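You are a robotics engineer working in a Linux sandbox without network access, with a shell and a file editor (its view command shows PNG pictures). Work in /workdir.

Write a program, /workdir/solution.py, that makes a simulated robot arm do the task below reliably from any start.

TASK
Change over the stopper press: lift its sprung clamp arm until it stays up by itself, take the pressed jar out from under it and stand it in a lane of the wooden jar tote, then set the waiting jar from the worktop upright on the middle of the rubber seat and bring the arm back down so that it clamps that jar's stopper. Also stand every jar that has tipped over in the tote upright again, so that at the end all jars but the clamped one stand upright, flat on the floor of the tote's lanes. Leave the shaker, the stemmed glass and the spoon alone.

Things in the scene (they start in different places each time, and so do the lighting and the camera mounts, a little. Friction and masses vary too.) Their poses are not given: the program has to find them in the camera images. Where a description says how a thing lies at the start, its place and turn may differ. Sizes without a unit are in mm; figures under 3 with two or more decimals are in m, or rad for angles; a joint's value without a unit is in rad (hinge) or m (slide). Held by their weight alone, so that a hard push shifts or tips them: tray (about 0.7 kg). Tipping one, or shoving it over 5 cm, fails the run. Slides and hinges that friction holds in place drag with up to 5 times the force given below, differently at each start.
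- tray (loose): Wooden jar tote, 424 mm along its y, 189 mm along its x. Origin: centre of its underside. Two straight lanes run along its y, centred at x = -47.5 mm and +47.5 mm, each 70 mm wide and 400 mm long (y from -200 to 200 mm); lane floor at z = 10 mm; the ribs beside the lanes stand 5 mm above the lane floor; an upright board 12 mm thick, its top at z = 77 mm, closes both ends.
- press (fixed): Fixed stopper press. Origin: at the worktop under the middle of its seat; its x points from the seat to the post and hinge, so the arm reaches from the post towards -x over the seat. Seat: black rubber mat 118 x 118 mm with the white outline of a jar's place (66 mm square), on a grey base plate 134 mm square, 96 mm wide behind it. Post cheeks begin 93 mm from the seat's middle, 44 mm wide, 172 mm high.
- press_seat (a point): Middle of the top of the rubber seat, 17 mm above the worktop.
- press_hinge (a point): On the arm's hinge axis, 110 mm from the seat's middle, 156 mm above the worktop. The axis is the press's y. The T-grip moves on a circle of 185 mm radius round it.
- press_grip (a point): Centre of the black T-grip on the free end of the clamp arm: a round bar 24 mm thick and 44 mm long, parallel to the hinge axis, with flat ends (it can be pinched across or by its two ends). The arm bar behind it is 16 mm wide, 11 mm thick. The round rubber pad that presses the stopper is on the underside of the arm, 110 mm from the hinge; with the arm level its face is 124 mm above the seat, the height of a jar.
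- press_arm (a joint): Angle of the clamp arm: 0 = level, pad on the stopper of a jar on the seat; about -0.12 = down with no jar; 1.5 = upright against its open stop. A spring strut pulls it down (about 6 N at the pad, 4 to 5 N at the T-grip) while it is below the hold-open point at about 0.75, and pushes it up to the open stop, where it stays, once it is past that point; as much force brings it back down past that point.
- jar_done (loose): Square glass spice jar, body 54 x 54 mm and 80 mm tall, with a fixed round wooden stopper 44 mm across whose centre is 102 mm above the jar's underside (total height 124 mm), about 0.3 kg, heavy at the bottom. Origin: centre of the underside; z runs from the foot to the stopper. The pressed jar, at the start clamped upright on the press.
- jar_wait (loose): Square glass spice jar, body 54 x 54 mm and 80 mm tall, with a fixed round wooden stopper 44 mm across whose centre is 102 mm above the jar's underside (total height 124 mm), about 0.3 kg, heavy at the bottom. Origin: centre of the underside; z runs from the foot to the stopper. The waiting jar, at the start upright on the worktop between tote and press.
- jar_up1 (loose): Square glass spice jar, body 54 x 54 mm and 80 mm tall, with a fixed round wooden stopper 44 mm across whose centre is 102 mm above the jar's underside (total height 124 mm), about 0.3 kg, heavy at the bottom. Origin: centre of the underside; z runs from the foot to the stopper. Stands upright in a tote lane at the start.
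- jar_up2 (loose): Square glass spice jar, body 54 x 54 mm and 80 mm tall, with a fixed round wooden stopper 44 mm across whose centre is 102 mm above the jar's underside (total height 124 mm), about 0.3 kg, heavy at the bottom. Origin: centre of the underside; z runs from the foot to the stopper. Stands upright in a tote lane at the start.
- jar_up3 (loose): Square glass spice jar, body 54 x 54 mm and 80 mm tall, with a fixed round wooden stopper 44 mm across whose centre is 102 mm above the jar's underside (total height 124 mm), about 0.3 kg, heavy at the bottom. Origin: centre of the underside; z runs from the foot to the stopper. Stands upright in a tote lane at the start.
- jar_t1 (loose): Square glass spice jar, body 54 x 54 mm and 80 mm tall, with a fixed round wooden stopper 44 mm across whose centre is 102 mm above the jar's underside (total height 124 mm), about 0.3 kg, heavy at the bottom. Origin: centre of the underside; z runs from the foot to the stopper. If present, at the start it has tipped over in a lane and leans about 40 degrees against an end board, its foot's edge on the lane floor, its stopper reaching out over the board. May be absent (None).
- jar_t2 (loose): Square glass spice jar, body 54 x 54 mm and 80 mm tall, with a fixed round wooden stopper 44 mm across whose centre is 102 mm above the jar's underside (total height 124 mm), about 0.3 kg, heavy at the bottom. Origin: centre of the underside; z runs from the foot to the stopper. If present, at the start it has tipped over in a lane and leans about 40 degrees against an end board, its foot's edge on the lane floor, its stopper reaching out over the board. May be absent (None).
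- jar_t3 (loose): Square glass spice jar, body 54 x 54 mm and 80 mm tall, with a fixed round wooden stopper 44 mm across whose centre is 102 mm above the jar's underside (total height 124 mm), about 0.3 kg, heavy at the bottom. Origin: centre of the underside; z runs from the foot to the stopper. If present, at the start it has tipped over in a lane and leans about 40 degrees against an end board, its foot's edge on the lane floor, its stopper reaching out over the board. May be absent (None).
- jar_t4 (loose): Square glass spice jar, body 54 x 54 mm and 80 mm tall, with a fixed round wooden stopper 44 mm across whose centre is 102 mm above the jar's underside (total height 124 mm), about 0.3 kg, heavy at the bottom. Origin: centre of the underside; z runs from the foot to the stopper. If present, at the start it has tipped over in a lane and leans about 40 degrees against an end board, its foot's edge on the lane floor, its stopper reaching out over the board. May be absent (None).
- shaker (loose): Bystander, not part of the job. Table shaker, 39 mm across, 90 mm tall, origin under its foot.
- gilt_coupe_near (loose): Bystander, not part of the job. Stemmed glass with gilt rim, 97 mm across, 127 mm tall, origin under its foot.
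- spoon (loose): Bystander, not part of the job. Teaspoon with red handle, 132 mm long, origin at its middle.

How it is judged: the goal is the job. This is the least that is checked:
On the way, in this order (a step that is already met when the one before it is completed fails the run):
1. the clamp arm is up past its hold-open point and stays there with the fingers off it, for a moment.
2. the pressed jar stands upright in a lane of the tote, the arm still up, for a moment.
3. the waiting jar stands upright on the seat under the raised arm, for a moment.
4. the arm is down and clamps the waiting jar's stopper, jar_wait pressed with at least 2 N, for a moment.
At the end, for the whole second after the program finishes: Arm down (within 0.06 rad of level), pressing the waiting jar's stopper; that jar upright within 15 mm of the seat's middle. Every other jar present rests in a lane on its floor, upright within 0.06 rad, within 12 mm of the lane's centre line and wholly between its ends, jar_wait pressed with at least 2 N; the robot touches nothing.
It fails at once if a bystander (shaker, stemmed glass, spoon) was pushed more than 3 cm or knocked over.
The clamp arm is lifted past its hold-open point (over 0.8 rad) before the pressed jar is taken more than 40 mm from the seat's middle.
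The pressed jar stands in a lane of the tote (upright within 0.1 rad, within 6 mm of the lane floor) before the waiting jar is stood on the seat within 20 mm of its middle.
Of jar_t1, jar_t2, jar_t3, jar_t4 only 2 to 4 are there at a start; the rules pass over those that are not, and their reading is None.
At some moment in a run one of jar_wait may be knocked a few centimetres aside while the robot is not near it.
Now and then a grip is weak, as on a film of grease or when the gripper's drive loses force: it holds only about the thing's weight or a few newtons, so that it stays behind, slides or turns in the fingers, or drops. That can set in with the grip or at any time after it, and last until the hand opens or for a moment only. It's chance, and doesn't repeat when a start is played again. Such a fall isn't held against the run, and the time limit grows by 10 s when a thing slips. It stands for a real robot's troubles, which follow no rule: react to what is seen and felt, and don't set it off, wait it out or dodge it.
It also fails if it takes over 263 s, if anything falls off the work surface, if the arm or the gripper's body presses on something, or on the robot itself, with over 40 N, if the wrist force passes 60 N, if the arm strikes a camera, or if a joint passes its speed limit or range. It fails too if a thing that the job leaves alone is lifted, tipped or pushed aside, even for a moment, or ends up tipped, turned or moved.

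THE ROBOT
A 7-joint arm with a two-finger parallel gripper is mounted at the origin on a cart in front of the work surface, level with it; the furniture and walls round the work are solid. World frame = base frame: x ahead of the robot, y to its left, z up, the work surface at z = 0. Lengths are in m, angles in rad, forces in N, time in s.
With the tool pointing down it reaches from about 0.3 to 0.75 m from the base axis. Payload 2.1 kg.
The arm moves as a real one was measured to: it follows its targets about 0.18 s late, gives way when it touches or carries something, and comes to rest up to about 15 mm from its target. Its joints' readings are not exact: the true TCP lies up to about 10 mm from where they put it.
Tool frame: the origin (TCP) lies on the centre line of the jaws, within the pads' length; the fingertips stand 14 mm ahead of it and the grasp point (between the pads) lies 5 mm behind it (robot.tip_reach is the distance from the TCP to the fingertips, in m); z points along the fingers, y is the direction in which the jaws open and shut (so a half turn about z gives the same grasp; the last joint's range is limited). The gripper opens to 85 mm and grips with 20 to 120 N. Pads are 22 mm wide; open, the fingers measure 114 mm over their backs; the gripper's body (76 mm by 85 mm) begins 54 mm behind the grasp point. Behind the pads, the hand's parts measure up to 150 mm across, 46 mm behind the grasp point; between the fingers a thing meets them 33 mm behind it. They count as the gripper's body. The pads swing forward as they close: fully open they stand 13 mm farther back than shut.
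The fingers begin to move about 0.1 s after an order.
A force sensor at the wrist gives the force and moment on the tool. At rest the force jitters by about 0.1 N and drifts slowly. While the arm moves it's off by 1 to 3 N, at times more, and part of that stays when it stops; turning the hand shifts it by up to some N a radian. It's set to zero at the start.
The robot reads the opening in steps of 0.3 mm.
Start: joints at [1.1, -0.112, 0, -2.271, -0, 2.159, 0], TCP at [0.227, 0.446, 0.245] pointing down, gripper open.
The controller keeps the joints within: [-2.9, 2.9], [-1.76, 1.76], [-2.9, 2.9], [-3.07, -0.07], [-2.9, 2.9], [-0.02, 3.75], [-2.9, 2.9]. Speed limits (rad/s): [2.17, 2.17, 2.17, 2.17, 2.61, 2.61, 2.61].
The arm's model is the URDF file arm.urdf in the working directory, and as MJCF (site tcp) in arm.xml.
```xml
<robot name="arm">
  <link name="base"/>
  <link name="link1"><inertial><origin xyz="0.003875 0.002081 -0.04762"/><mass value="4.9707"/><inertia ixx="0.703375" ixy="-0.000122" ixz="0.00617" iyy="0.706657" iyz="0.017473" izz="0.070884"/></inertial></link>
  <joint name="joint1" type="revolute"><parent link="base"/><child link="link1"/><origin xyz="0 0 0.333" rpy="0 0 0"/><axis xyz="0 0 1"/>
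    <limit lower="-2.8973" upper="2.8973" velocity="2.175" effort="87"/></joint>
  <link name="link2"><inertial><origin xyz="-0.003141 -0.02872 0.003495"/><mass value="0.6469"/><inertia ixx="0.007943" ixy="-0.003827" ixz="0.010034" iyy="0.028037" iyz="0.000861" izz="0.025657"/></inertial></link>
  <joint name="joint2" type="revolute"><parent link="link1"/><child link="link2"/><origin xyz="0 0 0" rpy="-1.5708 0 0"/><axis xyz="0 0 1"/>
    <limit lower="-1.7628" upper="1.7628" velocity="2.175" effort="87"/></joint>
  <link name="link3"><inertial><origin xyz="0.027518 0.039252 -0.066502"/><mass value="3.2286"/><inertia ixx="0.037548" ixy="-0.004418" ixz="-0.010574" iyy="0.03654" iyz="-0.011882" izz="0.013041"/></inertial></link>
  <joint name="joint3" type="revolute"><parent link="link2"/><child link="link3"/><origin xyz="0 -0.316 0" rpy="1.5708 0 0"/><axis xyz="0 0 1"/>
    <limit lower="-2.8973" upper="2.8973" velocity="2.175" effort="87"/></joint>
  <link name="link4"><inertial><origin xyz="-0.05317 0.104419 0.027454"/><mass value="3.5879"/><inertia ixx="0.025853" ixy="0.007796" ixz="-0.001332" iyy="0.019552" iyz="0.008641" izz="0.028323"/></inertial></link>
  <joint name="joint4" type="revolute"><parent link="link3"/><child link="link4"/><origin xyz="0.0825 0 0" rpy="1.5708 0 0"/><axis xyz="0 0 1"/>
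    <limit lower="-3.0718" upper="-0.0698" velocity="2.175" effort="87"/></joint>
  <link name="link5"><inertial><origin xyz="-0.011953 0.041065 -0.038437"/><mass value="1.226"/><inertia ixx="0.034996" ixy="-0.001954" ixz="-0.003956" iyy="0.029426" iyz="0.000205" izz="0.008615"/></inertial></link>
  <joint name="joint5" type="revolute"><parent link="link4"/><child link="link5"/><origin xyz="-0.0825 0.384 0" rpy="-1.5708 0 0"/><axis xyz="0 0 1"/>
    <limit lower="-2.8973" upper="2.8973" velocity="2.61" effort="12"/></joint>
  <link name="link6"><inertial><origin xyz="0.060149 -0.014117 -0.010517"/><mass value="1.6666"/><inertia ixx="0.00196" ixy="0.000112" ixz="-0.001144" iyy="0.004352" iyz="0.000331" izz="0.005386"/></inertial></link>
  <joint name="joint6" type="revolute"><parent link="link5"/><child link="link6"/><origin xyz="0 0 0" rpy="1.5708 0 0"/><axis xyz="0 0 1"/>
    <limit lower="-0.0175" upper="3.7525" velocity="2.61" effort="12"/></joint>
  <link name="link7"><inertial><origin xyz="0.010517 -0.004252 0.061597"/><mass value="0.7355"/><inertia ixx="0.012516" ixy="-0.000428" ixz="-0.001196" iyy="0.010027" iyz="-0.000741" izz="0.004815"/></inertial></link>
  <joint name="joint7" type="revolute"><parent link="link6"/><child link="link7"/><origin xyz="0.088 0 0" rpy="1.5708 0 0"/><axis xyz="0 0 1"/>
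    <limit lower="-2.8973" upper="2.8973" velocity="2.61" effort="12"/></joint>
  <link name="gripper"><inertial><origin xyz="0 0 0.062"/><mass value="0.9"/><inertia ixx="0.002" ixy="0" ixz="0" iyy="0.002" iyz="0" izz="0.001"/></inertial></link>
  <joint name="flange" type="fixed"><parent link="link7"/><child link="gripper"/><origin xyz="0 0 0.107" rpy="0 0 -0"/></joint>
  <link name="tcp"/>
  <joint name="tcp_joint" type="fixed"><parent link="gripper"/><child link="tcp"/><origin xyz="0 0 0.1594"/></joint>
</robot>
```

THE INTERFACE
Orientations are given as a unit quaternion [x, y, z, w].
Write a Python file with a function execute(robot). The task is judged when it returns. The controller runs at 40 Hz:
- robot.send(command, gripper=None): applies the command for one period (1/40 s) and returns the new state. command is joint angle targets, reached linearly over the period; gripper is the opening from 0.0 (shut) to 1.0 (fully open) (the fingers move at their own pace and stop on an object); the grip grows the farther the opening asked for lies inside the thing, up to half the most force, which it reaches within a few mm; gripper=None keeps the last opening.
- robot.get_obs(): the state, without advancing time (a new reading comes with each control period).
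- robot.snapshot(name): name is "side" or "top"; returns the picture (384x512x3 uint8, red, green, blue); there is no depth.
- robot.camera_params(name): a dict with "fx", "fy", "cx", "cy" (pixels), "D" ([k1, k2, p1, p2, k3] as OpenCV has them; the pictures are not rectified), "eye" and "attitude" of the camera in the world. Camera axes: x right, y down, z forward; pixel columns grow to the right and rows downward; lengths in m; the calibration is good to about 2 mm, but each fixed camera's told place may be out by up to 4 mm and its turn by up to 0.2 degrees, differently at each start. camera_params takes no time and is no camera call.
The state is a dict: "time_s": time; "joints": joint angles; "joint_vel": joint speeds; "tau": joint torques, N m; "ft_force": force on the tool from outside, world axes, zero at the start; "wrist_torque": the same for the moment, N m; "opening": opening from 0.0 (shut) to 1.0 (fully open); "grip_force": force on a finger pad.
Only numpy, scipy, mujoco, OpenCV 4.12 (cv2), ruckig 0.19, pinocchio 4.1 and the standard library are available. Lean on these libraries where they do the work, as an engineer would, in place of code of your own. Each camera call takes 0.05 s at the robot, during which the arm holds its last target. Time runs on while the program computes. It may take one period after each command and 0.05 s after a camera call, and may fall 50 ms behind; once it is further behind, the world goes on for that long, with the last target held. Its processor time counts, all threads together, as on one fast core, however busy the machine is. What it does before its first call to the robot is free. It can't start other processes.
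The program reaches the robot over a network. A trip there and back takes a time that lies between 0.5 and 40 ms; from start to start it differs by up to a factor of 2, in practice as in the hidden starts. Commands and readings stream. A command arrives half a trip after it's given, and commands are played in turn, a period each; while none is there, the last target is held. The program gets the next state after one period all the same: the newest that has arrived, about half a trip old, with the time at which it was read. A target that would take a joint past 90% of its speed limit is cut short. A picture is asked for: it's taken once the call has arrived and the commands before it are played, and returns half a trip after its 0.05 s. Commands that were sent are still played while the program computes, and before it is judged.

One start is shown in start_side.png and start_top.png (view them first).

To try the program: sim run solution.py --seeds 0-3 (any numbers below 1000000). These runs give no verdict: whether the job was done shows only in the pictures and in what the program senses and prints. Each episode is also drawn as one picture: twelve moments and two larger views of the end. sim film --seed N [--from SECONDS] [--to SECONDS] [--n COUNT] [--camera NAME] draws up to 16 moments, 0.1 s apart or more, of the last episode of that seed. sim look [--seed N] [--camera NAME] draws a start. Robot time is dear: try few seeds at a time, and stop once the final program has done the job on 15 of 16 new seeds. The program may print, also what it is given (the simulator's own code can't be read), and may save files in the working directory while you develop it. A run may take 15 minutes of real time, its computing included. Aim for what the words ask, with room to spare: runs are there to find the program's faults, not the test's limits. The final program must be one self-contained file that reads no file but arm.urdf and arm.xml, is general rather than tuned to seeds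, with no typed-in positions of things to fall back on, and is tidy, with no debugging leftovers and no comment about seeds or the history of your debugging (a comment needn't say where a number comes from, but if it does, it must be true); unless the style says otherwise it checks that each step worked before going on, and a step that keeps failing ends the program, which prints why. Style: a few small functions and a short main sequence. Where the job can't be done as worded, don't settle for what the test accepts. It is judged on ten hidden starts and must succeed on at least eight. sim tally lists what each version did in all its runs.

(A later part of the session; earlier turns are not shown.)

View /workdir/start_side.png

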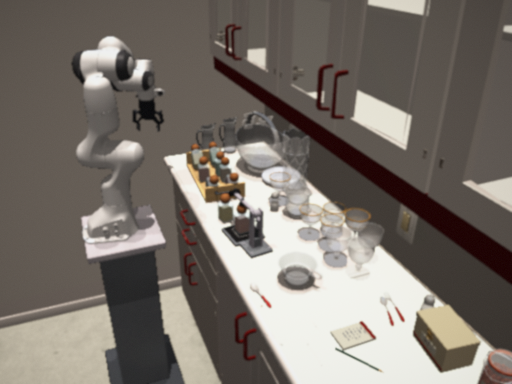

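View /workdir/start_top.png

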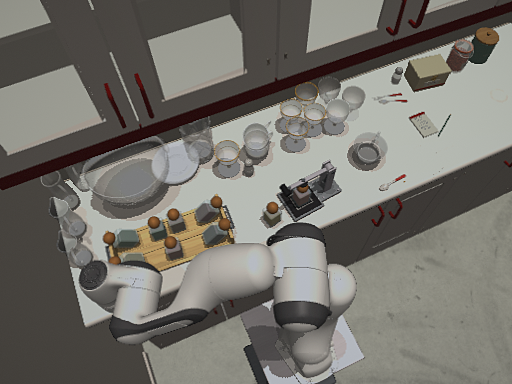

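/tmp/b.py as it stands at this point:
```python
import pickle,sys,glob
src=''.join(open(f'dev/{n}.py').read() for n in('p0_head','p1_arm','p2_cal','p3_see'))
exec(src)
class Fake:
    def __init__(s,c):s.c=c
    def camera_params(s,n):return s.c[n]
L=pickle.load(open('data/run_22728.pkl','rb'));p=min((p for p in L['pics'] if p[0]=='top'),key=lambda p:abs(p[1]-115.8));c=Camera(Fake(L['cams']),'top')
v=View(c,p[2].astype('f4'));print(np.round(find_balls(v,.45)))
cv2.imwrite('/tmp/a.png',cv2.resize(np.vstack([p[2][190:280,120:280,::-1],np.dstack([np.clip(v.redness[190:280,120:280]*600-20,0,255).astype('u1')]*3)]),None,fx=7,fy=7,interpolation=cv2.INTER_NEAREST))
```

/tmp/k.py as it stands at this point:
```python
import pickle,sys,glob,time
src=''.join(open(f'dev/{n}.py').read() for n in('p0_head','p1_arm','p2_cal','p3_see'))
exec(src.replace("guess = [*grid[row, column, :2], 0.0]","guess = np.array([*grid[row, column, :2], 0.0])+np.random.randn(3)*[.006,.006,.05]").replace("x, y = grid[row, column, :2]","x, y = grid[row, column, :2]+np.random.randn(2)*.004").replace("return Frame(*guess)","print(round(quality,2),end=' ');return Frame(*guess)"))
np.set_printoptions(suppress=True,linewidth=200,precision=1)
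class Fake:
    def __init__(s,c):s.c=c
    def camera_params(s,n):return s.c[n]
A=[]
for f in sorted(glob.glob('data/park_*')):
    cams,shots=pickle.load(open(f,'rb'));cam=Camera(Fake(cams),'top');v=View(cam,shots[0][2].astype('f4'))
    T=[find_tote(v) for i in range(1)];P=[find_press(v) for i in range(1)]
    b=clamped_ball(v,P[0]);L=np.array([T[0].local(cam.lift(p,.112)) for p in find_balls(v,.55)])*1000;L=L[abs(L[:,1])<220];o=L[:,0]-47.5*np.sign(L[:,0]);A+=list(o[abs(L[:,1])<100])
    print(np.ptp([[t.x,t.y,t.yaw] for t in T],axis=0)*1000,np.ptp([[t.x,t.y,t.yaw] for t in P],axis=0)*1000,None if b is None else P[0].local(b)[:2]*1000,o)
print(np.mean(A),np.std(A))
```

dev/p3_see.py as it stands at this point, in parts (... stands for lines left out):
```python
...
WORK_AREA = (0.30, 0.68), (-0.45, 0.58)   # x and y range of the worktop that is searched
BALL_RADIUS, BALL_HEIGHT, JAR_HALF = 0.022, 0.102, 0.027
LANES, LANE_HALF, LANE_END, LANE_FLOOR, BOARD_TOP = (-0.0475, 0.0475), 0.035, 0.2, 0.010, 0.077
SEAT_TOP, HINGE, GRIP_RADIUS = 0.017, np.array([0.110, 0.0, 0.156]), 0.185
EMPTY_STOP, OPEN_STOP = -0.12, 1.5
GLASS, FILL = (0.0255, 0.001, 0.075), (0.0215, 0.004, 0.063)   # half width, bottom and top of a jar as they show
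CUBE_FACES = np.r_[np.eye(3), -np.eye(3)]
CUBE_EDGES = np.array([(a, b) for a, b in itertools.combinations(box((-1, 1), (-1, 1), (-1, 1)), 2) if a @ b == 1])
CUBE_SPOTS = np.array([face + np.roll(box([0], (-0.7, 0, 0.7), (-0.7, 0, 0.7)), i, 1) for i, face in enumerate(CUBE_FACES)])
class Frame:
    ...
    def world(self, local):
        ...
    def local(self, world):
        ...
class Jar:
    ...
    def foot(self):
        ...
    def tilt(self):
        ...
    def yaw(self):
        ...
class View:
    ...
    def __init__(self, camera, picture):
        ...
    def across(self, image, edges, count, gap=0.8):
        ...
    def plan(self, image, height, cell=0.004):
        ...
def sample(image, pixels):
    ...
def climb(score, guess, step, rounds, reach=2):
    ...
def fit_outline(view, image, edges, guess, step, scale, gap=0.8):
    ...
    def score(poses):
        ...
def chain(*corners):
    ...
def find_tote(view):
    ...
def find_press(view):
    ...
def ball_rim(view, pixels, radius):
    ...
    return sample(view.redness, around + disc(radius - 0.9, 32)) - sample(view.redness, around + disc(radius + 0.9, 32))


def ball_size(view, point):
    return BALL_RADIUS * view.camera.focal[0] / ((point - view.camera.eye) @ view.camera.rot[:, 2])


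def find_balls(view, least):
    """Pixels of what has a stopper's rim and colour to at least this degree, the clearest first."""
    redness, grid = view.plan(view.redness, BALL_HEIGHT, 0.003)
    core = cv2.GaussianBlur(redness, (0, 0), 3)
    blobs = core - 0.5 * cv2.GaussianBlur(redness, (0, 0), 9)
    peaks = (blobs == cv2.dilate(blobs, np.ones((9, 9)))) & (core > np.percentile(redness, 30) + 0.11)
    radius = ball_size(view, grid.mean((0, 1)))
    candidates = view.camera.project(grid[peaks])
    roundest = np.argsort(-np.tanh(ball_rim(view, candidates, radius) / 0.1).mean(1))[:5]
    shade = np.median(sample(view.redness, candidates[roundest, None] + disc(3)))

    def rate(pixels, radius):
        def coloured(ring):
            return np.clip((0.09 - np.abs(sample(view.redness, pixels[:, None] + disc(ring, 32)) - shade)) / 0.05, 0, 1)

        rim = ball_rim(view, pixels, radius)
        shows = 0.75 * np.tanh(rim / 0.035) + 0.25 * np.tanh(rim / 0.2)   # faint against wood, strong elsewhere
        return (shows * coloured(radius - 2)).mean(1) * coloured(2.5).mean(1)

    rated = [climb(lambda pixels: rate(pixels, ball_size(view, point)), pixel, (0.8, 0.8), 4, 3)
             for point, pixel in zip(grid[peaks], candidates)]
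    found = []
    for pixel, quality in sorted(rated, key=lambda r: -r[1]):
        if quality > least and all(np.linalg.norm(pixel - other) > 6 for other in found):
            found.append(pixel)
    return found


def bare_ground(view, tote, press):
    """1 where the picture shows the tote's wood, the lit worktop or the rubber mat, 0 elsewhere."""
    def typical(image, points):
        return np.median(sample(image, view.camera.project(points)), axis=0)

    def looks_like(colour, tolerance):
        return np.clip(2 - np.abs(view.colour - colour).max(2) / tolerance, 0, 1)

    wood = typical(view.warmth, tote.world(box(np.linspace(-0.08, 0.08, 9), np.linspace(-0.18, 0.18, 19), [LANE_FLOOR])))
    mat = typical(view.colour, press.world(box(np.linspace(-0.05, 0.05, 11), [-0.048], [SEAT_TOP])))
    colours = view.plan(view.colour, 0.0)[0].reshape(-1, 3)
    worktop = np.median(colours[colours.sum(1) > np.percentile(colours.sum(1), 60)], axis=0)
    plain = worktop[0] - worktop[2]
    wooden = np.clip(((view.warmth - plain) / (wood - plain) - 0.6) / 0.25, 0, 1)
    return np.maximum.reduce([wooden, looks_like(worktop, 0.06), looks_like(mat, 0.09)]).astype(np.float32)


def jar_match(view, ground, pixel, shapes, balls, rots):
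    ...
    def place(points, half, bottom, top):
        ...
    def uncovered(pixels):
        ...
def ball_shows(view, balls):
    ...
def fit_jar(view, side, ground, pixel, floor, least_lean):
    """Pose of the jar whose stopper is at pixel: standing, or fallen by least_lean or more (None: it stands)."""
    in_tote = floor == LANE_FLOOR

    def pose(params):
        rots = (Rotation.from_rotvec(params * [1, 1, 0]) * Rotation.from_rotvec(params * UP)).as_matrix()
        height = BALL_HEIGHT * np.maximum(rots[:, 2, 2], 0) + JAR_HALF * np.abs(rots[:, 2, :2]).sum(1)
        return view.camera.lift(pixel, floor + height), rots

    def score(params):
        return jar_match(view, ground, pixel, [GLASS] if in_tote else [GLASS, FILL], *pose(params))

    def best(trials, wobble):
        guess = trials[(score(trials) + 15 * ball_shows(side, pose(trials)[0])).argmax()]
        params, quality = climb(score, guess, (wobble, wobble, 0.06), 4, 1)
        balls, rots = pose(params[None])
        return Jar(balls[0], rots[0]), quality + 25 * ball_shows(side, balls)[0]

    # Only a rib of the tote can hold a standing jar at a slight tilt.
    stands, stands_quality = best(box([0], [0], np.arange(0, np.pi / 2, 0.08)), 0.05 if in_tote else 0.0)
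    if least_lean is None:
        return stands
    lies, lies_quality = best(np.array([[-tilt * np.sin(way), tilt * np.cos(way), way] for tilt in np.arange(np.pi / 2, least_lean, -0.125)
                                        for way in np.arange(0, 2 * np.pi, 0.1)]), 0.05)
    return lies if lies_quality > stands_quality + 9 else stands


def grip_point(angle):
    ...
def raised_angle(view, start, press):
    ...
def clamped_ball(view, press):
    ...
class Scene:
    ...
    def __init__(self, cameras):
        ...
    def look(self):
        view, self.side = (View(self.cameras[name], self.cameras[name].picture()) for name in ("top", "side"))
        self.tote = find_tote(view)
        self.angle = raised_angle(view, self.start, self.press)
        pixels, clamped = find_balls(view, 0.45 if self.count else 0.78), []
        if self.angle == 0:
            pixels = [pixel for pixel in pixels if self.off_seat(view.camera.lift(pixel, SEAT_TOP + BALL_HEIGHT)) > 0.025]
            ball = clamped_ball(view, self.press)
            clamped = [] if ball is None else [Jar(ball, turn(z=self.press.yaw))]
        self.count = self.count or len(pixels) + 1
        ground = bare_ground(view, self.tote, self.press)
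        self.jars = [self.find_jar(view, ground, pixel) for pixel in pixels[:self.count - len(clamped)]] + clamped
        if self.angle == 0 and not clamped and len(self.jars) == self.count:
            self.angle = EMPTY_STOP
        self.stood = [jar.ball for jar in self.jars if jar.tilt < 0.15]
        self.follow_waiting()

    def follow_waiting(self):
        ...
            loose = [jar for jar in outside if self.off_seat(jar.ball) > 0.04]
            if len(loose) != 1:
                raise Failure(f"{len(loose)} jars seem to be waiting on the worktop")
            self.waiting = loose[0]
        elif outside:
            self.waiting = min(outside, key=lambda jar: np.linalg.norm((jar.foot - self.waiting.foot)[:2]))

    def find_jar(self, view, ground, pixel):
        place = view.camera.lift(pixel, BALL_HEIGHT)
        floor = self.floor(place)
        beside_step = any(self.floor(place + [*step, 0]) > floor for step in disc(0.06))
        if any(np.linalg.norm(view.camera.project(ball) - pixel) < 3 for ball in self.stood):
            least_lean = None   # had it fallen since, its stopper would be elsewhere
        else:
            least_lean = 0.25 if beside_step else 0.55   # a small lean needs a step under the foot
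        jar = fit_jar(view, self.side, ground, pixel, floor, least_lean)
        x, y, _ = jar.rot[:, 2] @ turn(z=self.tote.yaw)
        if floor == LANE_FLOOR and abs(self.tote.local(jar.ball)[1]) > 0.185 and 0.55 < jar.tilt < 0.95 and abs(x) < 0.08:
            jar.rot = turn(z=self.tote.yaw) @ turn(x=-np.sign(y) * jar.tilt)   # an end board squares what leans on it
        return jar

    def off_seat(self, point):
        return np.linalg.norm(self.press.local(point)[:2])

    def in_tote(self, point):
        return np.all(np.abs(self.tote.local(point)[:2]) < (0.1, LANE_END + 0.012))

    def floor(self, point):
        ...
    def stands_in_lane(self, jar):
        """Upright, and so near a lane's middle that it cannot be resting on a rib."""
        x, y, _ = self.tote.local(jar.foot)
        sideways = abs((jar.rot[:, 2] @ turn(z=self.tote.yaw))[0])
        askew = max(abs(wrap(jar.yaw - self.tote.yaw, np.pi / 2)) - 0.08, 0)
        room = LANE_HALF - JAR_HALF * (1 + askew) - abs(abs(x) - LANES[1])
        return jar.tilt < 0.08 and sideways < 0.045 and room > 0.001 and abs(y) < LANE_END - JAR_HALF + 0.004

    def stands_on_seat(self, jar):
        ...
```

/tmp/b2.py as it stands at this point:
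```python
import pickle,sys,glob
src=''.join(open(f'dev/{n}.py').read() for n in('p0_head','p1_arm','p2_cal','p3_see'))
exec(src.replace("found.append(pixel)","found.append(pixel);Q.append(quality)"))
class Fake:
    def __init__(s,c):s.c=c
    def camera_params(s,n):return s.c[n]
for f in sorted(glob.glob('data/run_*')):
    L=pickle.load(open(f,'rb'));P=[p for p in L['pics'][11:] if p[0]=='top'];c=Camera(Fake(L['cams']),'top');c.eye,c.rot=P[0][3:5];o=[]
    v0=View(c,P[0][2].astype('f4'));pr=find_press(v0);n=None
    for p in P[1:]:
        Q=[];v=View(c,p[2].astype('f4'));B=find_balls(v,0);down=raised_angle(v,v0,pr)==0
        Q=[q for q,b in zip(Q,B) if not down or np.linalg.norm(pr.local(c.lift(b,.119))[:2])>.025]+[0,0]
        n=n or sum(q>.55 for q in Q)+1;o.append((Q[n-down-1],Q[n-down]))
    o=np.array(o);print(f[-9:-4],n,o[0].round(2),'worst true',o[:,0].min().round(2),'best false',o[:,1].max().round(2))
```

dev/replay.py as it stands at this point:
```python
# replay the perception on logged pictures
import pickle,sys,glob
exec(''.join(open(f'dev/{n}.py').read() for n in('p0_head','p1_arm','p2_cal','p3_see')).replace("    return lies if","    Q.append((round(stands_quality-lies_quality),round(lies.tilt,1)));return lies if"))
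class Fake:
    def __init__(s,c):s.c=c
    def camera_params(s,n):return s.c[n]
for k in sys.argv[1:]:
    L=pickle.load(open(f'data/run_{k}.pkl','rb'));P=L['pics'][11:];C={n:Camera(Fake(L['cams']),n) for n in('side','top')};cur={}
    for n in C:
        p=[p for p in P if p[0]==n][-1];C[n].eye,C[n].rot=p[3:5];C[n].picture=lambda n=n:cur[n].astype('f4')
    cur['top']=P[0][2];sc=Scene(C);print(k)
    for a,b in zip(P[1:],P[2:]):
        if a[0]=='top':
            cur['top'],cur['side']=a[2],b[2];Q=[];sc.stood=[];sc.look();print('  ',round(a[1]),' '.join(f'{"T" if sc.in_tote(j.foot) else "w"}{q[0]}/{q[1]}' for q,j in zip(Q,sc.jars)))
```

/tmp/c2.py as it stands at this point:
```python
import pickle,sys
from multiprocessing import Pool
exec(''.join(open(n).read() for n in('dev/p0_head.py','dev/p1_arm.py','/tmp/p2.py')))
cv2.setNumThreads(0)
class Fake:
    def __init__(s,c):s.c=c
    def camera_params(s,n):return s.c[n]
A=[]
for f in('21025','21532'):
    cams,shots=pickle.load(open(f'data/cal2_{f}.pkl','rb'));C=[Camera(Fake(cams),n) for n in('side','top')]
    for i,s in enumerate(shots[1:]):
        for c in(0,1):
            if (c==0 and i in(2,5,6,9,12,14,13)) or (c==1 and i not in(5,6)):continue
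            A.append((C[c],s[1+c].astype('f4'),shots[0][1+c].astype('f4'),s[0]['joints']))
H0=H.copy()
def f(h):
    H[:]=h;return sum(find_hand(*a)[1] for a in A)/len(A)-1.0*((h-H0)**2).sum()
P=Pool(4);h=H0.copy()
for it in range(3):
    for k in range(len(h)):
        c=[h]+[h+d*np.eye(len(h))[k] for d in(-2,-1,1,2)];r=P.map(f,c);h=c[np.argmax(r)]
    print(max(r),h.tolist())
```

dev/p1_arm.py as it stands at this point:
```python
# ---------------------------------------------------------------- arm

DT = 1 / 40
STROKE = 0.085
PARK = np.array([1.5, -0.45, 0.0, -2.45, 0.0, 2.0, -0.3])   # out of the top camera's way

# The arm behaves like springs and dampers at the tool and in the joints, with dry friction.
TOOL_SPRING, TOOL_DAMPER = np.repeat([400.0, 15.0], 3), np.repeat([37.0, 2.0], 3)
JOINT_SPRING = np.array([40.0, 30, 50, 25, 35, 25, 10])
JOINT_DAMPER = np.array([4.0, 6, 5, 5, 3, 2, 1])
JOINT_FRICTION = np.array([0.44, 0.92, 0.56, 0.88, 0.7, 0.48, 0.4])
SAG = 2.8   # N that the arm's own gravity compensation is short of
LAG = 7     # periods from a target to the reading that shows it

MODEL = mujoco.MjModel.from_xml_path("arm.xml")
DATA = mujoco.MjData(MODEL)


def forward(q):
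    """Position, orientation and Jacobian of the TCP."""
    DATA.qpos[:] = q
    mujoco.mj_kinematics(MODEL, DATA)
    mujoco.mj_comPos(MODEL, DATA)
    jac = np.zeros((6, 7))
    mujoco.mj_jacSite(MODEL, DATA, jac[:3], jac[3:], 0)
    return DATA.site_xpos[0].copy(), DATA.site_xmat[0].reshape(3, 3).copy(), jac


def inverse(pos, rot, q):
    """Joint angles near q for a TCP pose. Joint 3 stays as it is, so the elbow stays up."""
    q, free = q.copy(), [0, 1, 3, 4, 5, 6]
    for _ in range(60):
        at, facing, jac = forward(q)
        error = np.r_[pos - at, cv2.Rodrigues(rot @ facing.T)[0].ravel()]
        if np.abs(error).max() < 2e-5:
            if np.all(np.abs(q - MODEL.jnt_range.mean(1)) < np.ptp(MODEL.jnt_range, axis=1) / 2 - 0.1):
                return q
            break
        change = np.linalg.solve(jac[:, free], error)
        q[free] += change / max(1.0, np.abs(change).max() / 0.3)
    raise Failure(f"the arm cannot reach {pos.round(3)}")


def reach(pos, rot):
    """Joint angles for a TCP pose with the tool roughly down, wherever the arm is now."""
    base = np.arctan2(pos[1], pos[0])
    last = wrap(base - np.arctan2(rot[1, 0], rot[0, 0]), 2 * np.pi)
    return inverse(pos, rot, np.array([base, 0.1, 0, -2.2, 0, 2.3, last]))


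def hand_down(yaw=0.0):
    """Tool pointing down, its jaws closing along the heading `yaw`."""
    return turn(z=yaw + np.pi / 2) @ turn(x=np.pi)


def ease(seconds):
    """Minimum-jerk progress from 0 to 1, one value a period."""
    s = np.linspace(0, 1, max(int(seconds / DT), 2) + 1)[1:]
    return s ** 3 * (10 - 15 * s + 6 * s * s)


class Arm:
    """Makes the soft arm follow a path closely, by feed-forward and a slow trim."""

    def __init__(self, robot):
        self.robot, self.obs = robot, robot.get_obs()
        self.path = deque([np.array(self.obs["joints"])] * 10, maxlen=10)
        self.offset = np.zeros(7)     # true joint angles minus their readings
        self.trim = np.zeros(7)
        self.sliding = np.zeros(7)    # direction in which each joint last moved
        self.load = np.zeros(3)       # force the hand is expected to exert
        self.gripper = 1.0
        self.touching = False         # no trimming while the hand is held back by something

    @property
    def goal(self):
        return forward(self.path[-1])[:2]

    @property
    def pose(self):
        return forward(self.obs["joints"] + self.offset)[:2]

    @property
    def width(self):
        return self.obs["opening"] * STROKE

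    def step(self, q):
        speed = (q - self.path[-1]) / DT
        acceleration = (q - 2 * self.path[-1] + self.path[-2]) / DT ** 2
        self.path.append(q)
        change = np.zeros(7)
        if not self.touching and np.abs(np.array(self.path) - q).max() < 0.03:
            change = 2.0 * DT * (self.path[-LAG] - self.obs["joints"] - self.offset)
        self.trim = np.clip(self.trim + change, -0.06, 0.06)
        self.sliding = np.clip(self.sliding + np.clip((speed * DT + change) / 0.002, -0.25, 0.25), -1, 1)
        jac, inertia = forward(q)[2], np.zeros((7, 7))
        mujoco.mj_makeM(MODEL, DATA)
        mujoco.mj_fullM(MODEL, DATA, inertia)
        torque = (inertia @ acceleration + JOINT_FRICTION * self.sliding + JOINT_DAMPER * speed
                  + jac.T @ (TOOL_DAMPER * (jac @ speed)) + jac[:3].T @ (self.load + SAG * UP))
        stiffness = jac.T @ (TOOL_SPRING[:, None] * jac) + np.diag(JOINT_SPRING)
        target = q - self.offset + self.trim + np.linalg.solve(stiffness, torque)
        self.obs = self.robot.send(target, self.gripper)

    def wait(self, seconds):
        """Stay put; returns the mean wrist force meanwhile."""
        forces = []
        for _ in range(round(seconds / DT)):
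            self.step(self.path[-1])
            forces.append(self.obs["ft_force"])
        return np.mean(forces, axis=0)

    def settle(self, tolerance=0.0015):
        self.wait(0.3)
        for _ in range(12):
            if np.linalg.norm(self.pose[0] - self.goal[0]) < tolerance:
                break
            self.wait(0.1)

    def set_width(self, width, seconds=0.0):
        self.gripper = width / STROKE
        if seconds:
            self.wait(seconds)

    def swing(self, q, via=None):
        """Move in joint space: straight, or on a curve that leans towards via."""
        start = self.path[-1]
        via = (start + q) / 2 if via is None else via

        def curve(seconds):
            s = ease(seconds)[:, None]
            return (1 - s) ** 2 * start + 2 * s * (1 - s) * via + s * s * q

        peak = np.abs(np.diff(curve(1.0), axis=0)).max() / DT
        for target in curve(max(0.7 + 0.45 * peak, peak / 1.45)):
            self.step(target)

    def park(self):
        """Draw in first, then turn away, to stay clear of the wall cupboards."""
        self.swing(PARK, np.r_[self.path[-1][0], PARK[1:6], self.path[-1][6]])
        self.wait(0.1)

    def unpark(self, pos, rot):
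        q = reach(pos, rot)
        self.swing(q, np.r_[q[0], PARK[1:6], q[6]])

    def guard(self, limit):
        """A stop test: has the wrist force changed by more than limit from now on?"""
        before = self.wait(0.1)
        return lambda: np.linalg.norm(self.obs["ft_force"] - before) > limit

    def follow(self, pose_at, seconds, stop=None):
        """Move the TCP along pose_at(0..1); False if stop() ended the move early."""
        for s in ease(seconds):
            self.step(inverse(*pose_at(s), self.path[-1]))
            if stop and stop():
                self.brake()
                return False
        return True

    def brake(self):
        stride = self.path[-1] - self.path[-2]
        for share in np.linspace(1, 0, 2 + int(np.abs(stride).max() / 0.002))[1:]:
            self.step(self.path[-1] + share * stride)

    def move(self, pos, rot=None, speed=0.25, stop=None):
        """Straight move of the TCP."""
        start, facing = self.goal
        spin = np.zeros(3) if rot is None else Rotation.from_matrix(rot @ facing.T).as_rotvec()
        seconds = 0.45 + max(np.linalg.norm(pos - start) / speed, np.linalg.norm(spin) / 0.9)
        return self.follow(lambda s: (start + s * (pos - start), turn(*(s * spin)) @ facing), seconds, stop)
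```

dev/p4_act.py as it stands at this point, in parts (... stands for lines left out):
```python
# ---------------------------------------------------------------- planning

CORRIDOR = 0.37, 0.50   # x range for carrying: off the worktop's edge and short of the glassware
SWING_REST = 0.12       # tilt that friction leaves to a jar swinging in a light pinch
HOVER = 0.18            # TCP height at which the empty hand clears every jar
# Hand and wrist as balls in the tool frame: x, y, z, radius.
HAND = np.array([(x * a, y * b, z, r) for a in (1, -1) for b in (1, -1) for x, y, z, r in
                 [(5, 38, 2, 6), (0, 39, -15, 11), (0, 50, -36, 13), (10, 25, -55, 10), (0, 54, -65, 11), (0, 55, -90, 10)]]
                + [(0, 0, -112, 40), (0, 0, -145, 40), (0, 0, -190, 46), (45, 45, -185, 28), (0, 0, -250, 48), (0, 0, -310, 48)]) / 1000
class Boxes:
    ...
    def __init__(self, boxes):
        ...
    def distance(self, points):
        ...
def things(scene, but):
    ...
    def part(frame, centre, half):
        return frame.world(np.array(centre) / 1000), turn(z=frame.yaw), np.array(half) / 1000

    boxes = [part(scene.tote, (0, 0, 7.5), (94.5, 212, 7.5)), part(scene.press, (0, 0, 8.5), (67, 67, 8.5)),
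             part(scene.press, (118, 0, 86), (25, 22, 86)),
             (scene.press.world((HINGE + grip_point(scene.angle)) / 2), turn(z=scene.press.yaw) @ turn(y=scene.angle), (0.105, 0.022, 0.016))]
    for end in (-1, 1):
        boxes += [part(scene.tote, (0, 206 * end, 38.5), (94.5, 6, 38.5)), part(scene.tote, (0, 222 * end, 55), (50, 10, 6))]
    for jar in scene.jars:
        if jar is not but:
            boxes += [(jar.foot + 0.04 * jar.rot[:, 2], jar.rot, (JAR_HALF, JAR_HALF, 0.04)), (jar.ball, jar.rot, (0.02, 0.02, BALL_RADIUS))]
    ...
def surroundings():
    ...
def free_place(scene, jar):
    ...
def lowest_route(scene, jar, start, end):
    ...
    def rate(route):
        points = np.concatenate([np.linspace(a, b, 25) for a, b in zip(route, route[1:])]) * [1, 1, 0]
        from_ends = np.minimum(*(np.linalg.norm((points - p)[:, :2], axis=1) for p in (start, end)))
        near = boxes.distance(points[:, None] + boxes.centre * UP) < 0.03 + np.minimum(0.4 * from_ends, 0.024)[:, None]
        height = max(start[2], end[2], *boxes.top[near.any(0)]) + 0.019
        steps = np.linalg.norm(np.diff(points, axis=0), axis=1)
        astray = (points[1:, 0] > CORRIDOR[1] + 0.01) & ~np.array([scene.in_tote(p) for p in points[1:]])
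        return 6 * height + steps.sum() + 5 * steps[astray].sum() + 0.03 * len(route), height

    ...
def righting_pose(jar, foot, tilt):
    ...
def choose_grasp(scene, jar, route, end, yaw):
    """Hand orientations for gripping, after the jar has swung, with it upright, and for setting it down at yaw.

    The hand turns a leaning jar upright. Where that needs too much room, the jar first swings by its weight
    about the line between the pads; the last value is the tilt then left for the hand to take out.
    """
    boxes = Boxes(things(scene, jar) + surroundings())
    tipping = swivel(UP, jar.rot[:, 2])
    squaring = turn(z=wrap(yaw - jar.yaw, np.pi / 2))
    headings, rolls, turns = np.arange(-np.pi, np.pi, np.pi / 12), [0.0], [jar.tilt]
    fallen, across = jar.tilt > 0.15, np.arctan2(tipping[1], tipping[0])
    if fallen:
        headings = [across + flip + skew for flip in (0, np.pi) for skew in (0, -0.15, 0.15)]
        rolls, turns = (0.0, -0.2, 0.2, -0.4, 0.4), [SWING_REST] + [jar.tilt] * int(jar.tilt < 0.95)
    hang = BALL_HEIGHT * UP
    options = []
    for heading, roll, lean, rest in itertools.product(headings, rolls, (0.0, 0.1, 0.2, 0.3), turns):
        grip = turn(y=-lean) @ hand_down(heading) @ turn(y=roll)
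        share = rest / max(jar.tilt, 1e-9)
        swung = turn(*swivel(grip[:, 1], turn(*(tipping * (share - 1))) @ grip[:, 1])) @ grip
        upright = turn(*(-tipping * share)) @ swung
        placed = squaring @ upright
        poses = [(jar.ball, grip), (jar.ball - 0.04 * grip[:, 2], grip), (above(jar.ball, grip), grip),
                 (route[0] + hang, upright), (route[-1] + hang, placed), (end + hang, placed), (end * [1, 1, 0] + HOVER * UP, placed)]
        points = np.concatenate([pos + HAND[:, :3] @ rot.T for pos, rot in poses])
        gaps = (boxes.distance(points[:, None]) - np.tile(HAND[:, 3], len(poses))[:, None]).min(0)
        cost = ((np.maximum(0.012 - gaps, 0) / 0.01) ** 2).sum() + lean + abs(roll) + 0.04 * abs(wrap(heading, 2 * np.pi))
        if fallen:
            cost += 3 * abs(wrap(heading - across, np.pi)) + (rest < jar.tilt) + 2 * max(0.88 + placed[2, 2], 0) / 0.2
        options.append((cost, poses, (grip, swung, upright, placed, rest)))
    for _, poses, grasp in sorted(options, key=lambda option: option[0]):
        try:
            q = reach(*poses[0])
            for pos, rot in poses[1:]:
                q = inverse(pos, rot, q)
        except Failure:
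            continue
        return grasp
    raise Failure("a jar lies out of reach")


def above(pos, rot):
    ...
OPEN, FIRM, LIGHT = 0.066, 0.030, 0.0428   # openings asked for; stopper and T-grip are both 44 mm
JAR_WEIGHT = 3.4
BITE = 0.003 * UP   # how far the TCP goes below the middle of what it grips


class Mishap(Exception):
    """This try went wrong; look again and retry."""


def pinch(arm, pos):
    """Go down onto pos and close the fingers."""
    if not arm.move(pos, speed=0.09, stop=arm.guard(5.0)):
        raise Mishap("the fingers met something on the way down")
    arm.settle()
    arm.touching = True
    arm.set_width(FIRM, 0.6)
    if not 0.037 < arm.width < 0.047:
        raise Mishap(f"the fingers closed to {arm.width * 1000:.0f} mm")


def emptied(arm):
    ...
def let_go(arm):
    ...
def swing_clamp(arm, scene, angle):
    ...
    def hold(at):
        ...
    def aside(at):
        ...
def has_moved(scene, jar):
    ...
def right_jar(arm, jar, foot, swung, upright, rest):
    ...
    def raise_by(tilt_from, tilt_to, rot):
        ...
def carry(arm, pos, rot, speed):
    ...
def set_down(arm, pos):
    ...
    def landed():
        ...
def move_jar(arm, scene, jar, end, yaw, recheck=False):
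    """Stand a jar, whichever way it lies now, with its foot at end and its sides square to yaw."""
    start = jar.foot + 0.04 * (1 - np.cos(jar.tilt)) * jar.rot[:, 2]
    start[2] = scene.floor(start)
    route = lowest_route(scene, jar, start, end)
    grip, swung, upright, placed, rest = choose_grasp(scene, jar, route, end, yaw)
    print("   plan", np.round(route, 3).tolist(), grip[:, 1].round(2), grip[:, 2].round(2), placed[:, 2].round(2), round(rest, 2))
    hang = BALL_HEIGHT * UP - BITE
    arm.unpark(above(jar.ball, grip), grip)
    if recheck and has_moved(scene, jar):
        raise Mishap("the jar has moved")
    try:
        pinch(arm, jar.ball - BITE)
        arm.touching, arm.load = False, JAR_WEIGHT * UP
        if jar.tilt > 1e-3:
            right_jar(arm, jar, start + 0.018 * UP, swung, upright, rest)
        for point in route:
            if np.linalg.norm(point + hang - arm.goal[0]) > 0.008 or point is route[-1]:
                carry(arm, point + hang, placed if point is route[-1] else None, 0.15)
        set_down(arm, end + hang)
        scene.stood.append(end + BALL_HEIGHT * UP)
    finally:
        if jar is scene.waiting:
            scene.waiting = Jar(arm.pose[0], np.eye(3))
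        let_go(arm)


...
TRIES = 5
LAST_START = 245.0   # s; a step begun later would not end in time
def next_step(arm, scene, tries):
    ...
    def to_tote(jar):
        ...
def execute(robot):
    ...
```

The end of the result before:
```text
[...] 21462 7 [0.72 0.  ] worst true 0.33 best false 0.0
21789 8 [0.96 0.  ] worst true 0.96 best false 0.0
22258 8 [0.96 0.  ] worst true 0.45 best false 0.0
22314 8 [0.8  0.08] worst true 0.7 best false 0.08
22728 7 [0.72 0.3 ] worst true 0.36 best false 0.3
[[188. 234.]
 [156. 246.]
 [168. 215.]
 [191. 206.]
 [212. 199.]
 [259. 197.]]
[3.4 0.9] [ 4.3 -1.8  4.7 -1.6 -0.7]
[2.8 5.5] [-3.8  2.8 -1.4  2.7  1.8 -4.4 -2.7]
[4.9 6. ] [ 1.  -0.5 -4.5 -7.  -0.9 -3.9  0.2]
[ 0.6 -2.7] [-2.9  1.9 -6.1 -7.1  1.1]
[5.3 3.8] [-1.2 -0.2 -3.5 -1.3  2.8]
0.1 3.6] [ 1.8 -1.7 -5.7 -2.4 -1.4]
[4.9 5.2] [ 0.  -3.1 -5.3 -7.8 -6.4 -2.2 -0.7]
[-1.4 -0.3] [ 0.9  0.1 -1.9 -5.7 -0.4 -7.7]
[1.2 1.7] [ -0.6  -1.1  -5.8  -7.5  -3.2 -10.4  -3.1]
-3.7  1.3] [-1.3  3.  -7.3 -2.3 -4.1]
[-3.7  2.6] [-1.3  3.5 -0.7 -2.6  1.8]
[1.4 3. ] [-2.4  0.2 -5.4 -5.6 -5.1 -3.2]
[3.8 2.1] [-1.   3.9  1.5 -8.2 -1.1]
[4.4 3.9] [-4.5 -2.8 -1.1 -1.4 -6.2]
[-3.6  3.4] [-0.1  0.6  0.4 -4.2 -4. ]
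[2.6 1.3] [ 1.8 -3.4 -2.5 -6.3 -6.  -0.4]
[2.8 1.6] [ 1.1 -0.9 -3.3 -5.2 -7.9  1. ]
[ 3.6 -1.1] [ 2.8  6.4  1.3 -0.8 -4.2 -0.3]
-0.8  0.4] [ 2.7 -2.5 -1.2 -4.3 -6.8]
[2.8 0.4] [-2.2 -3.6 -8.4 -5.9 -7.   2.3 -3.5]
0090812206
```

```bash
cd /workdir; python - <<'E'
exec(open('dev/ed.py').read())
f='dev/p3_see.py'
between(f,"def find_balls","def bare_ground",'''def find_balls(view, least):
    """Pixels of what has a stopper's rim and colour to at least this degree, the clearest first."""
    def roundness(pixels, radius):
        rim = ball_rim(view, pixels, radius)
        return (0.75 * np.tanh(rim / 0.035) + 0.25 * np.tanh(rim / 0.25)).mean(-1)   # faint against wood, strong elsewhere

    redness, grid = view.plan(view.redness, BALL_HEIGHT, 0.003)
    red = cv2.blur(redness, (5, 5)) > np.percentile(redness, 30) + 0.12
    scores = np.zeros_like(redness)
    scores[red] = roundness(view.camera.project(grid[red]), 0.97 * ball_size(view, grid.mean((0, 1))))
    candidates = []
    for point in grid[(scores > 0.35) & (scores == cv2.dilate(scores, np.ones((11, 11))))]:
        radius = ball_size(view, point)
        pixel, score = climb(lambda pixels: roundness(pixels, radius), view.camera.project(point), (0.5, 0.5), 3)
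        candidates.append((score, np.median(sample(view.redness, pixel + disc(3))), pixel))
    shade = np.median([inside for _, inside, _ in sorted(candidates, key=lambda c: -c[0])[:5]])
    rated = [(score - 6 * max(abs(inside - shade) - 0.025, 0), pixel) for score, inside, pixel in candidates]
    return [pixel for quality, pixel in sorted(rated, key=lambda r: -r[0]) if quality > least]


''')
E
sed -i 's/src.replace("found.append(pixel)","found.append(pixel);Q.append(quality)")/src.replace("    return [pixel for quality","    Q.extend(sorted([r[0] for r in rated])[::-1])\\n    return [pixel for quality")/; s/q>.55/q>.65/' /tmp/b2.py; python /tmp/b2.py; sed -i 's/v,.45/v,.3/' /tmp/b.py; python /tmp/b.py;  sed -i 's/v,.55/v,.65/' /tmp/k.py; python /tmp/k.py | cut -c18- | tail -21
```

```text
19346 9 [0.93 0.02] worst true 0.88 best false 0.12
19664 7 [0.92 0.13] worst true 0.92 best false 0.16
20053 9 [0.88 0.  ] worst true 0.88 best false 0.0
20113 9 [0.92 0.21] worst true 0.9 best false 0.21
20409 7 [0.95 0.  ] worst true 0.95 best false 0.0
20490 7 [0.91 0.  ] worst true 0.9 best false 0.0
20554 7 [0.89 0.08] worst true 0.81 best false 0.08
20788 9 [0.92 0.  ] worst true 0.92 best false 0.0
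20917 8 [0.97 0.  ] worst true 0.97 best false 0.0
20970 8 [0.93 0.  ] worst true 0.91 best false 0.0
20987 9 [0.94 0.  ] worst true 0.92 best false 0.0
21098 7 [0.96 0.  ] worst true 0.95 best false 0.0
21197 8 [0.95 0.  ] worst true 0.95 best false 0.0
21334 8 [0.91 0.05] worst true 0.9 best false 0.05
21443 7 [0.94 0.  ] worst true 0.93 best false 0.01
21462 7 [0.86 0.  ] worst true 0.68 best false 0.0
21789 8 [0.94 0.  ] worst true 0.94 best false 0.0
22258 8 [0.94 0.  ] worst true 0.78 best false 0.0
22314 8 [0.87 0.36] worst true 0.82 best false 0.38
22728 7 [0.86 0.63] worst true 0.44 best false 0.63
[[169. 215.]
 [192. 207.]
 [213. 200.]
 [260. 198.]
 [156. 247.]
 [187. 234.]
 [150. 268.]
 [176. 258.]
 [241. 233.]
 [207. 237.]]
0. 0. 0.] [ 3.  -0.1] [ 2.5 -1.1  2.6 -2.9 -2.3]
0. 0. 0.] [2.8 5.5] [ 2.  -0.1 -5.9 -3.8 -4.4 -5.8  0.3]
0. 0. 0.] [4.6 5.1] [-2.2  0.8 -7.9 -2.  -5.  -0.8 -4.6]
0. 0. 0.] [ 0.6 -2.7] [-3.1  1.9 -6.3 -7.5  1.2]
0. 0. 0.] [5.3 3.8] [-0.8  0.4 -5.1 -3.7 -2.3]
. 0. 0.] [0.1 3.6] [ 1.4 -2.7 -3.8 -5.7 -1.6]
0. 0. 0.] [4.9 5.2] [-0.  -3.1 -4.7 -7.8 -6.3 -2.2 -0.6]
0. 0. 0.] [-2.1  0.2] [ 0.7 -0.2 -1.  -6.3 -0.6 -7.3]
0. 0. 0.] [1.2 1.7] [ -0.3  -1.3  -6.3  -7.6  -3.3 -10.5  -3. ]
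. 0. 0.] [-2.9  0.7] [-1.3  2.6 -2.8 -7.6 -1.8]
0. 0. 0.] [-4.5  3.1] [-1.   3.6 -0.5 -2.7  1.8]
0. 0. 0.] [1.4 3. ] [-2.1  0.  -6.1 -5.2 -5.4 -3.1]
0. 0. 0.] [3.8 2.1] [-0.8  3.7 -1.1 -8.2  1.7]
0. 0. 0.] [4.4 3.9] [-2.4  1.8 -3.8 -2.2 -8.4]
0. 0. 0.] [-3.6  3.4] [ 1.3 -0.2  0.9 -4.6 -3.6]
0. 0. 0.] [2.6 1.3] [ 1.9 -3.2 -7.9 -2.9 -5.7 -0.7]
0. 0. 0.] [2.1 0.8] [ 0.5 -0.8 -3.5 -5.  -8.1  1.2]
0. 0. 0.] [ 3.  -1.9] [ 2.5 -1.8 -5.2  0.  -0.7 -2.7]
. 0. 0.] [-1.4 -0.5] [ 2.9 -2.6 -0.8 -4.1 -6.7]
0. 0. 0.] [2.8 0.4] [-2.2 -2.4 -8.3 -6.4 -6.   2.5 -3.2]
963 1.8927121061423002
```

```bash
cd /workdir; python - <<'E'
exec(open('dev/ed.py').read())
f='dev/p3_see.py'
sub(f,('''def find_balls(view, least):
    """Pixels of what has a stopper's rim and colour to at least this degree, the clearest first."""''','''def find_balls(view):
    """Pixels that may show a stopper, each with how like one it is in rim and colour (up to 1)."""'''),
("    rated = [(score - 6 * max(abs(inside - shade) - 0.025, 0), pixel) for score, inside, pixel in candidates]\n    return [pixel for quality, pixel in sorted(rated, key=lambda r: -r[0]) if quality > least]",
"    rated = [(pixel, score - 6 * max(abs(inside - shade) - 0.025, 0)) for score, inside, pixel in candidates]\n    return [(pixel, likeness) for pixel, likeness in rated if likeness > 0.25]"),
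('''(None: it stands)."""''','''(None: it stands).

    Also returns how well that pose matches the pictures.
    """'''),
("        return stands\n","        return stands, stands_quality\n"),
("    return lies if lies_quality > stands_quality + 9 else stands","    return (lies, lies_quality) if lies_quality > stands_quality + 9 else (stands, stands_quality)"),
("        jar = fit_jar(","        jar, quality = fit_jar("),("        return jar\n","        return jar, quality\n"))
between(f,"        pixels, clamped = find_balls","        if self.angle == 0 and not clamped",'''        balls, clamped = find_balls(view), []
        if self.angle == 0:
            balls = [ball for ball in balls if self.off_seat(view.camera.lift(ball[0], SEAT_TOP + BALL_HEIGHT)) > 0.025]
            ball = clamped_ball(view, self.press)
            clamped = [] if ball is None else [Jar(ball, turn(z=self.press.yaw))]
        ground = bare_ground(view, self.tote, self.press)
        found = []
        for pixel, likeness in balls:
            jar, quality = self.find_jar(view, ground, pixel)
            found.append((likeness + min(quality, 60) / 60, jar))
        self.count = self.count or 1 + sum(belief > 1.55 for belief, _ in found)
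        found.sort(key=lambda item: -item[0])
        self.jars = [jar for belief, jar in found[:self.count - len(clamped)] if belief > 1.15] + clamped
''')
E
cat > dev/replay.py <<'E'
import pickle,sys,glob,time
from multiprocessing import Pool
exec(''.join(open(f'dev/{n}.py').read() for n in('p0_head','p1_arm','p2_cal','p3_see')).replace("        found.sort(key=lambda item: -item[0])\n","        found.sort(key=lambda item: -item[0]);b=[f[0] for f in found]+[0,0];n=self.count-len(clamped);self.m=(b[n-1],b[n])\n"))
cv2.setNumThreads(0)
class Fake:
    def __init__(s,c):s.c=c
    def camera_params(s,n):return s.c[n]
def go(f):
    L=pickle.load(open(f,'rb'));P=L['pics'][11:];C={n:Camera(Fake(L['cams']),n) for n in('side','top')};cur={};o=[]
    for n in C:
        p=[p for p in P if p[0]==n][-1];C[n].eye,C[n].rot=p[3:5];C[n].picture=lambda n=n:cur[n].astype('f4')
    cur['top']=P[0][2];sc=Scene(C);s=''
    for a,b in zip(P[1:],P[2:]):
        if a[0]=='top':
            cur['top'],cur['side']=a[2],b[2];sc.look();o.append(sc.m)
            if '22728' in f and a[1]>110:s+=str([(np.round(sc.tote.local(j.ball)*1000).tolist(),round(j.tilt,2)) for j in sc.jars if j.tilt>.2])
    o=np.array(o);return f'{f[-9:-4]} {sc.count} first {o[0].round(2)} worst true {o[:,0].min():.2f} best false {o[:,1].max():.2f} {s}'
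print('\n'.join(Pool(4).map(go,sorted(glob.glob('data/run_*')))))
E
OMP_NUM_THREADS=1 python dev/replay.py
```

```text
19346 9 first [1.93 0.  ] worst true 1.88 best false 0.00 
19664 7 first [1.92 0.  ] worst true 1.92 best false 0.00 
20053 9 first [1.88 0.  ] worst true 1.88 best false 0.00 
20113 9 first [1.92 0.  ] worst true 1.90 best false 0.00 
20409 7 first [1.95 0.  ] worst true 1.95 best false 0.00 
20490 7 first [1.91 0.  ] worst true 1.90 best false 0.00 
20554 7 first [1.89 0.  ] worst true 1.81 best false 0.00 
20788 9 first [1.92 0.  ] worst true 1.92 best false 0.00 
20917 8 first [1.97 0.  ] worst true 1.97 best false 0.00 
20970 8 first [1.93 0.  ] worst true 1.91 best false 0.00 
20987 9 first [1.94 0.  ] worst true 1.92 best false 0.00 
21098 7 first [1.96 0.  ] worst true 1.95 best false 0.00 
21197 8 first [1.95 0.  ] worst true 1.94 best false 0.00 
21334 8 first [1.91 0.  ] worst true 1.90 best false 0.00 
21443 7 first [1.94 0.  ] worst true 1.93 best false 0.00 
21462 7 first [1.86 0.  ] worst true 1.68 best false 0.00 
21789 8 first [1.94 0.  ] worst true 1.94 best false 0.00 
22258 8 first [1.94 0.  ] worst true 1.78 best false 0.00 
22314 8 first [1.87 1.  ] worst true 1.82 best false 1.01 
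22728 7 first [1.86 1.41] worst true 1.44 best false 1.54 [([-95.0, 69.0, 64.0], np.float64(1.22))][([-94.0, 71.0, 62.0], np.float64(1.23))][([-94.0, 71.0, 62.0], np.float64(1.23))][([-95.0, 71.0, 63.0], np.float64(1.23))][([-94.0, 71.0, 63.0], np.float64(1.23))]
```

```bash
cd /workdir; python - <<'E'
exec(open('dev/ed.py').read())
f='dev/p3_see.py'
between(f,"        ground = bare_ground(view, self.tote, self.press)\n        found","        if self.angle == 0 and not clamped",'''        found = self.find_jars(view, balls, 1.15 if self.count else 1.65)
        self.count = self.count or len(found) + 1
        self.jars = found[:self.count - len(clamped)] + clamped
''')
between(f,"    def find_jar(self","    def off_seat",'''    def find_jars(self, view, balls, least):
        """Jars whose stopper and body together are believable enough (up to 2), the surest first."""
        ground, rated = bare_ground(view, self.tote, self.press), []
        for pixel, likeness in balls:
            place = view.camera.lift(pixel, BALL_HEIGHT)
            floor = self.floor(place)
            if any(np.linalg.norm(view.camera.project(ball) - pixel) < 3 for ball in self.stood):
                least_lean = None   # had it fallen since, its stopper would be elsewhere
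            else:                   # a small lean needs a step under the foot
                least_lean = 0.25 if any(self.floor(place + [*step, 0]) > floor for step in disc(0.06)) else 0.55
            jar, quality = fit_jar(view, self.side, ground, pixel, floor, least_lean)
            rated.append((likeness + min(quality / 60, 1), self.squared(jar)))
        jars = []
        for belief, jar in sorted(rated, key=lambda item: -item[0]):
            if belief > least and all(np.linalg.norm(jar.middle - other.middle) > 0.04 for other in jars):
                jars.append(jar)
        return jars

    def squared(self, jar):
        """A jar that leans on an end board lies square to it."""
        x, y, _ = jar.rot[:, 2] @ turn(z=self.tote.yaw)
        at_board = self.in_tote(jar.foot) and abs(self.tote.local(jar.ball)[1]) > 0.185
        if at_board and 0.55 < jar.tilt < 0.95 and abs(x) < 0.08:
            return Jar(jar.ball, turn(z=self.tote.yaw) @ turn(x=-np.sign(y) * jar.tilt))
        return jar

''')
sub(f,("    @property\n    def tilt","    @property\n    def middle(self):\n        return self.foot + 0.04 * self.rot[:, 2]\n\n    @property\n    def tilt"),
("jar.tilt < 0.08 and sideways < 0.045 and room > 0.001","jar.tilt < 0.1 and sideways < 0.06 and room > 0.0005"))
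sub('dev/replay.py',('''"        found.sort(key=lambda item: -item[0])\\n","        found.sort(key=lambda item: -item[0]);b=[f[0] for f in found]+[0,0];n=self.count-len(clamped);self.m=(b[n-1],b[n])\\n"''','''"jars.append(jar)","jars.append(jar);jar.b=belief").replace("        self.jars = found[:","        b=[j.b for j in found]+[0,0];n=self.count-len(clamped);self.m=(b[n-1],b[n])\\n        self.jars = found[:"'''))
f='dev/p1_arm.py'
sub(f,('''        for s in ease(seconds):
            self.step(inverse(''','''        trial = [self.path[-1]]
        for s in ease(20 * DT):
            trial.append(inverse(*pose_at(s), trial[-1]))
        for s in ease(max(seconds, 20 * np.abs(np.diff(trial[1:], axis=0)).max() / TOP_SPEED)):
            self.step(inverse('''),("peak / 1.45","peak / TOP_SPEED"),("STROKE = 0.085\n","STROKE = 0.085\nTOP_SPEED = 1.4   # rad/s\n"))
f='dev/p4_act.py'
sub(f,("(jar.foot + 0.04 * jar.rot[:, 2], jar.rot","(jar.middle, jar.rot"),
("CORRIDOR = 0.37, 0.50","CORRIDOR = 0.38, 0.50"),
("        return 6 * height + steps.sum() + 5 * steps[astray].sum() + 0.03 * len(route), height","        near_edge = max(0.42 - points[:, 0].min(), 0)\n        return 6 * height + steps.sum() + 5 * steps[astray].sum() + 3 * near_edge + 0.03 * len(route), height"),
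('''def pinch(arm, pos):
    """Go down onto pos and close the fingers."""
    if not arm.move(pos, speed=0.09, stop''','''def pinch(arm, pos):
    """Go down onto pos, slowly if that leads in among other things, and close the fingers."""
    if not arm.move(pos, speed=0.07 if pos[2] > 0.085 else 0.035, stop'''),
("    start = jar.foot + 0.04 * (1","    start = jar.foot + 0.04 * (1"),
("    route = lowest_route(scene, jar, start, end)\n","    route = lowest_route(scene, jar, start, end)\n    if jar.tilt < 0.06:   # too slight to be true\n        jar.rot = turn(z=jar.yaw)\n"),
("        except Failure:\n            continue\n        return grasp","        except Failure:\n            continue\n        return grasp"),
("        if fallen:\n            cost += 3","        if fallen:\n            cost += 3"))
E
OMP_NUM_THREADS=1 python dev/replay.py | tail -5
```

```text
21462 7 first [1.86 0.  ] worst true 1.68 best false 0.00 
21789 8 first [1.94 0.  ] worst true 1.94 best false 0.00 
22258 8 first [1.94 0.  ] worst true 1.78 best false 0.00 
22314 8 first [1.87 0.  ] worst true 1.82 best false 0.00 
22728 7 first [1.86 0.  ] worst true 1.44 best false 1.54 [([-95.0, 69.0, 64.0], np.float64(1.22))][([-94.0, 71.0, 62.0], np.float64(1.23))][([-94.0, 71.0, 62.0], np.float64(1.23))][([-95.0, 71.0, 63.0], np.float64(1.23))][([-94.0, 71.0, 63.0], np.float64(1.23))]
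```

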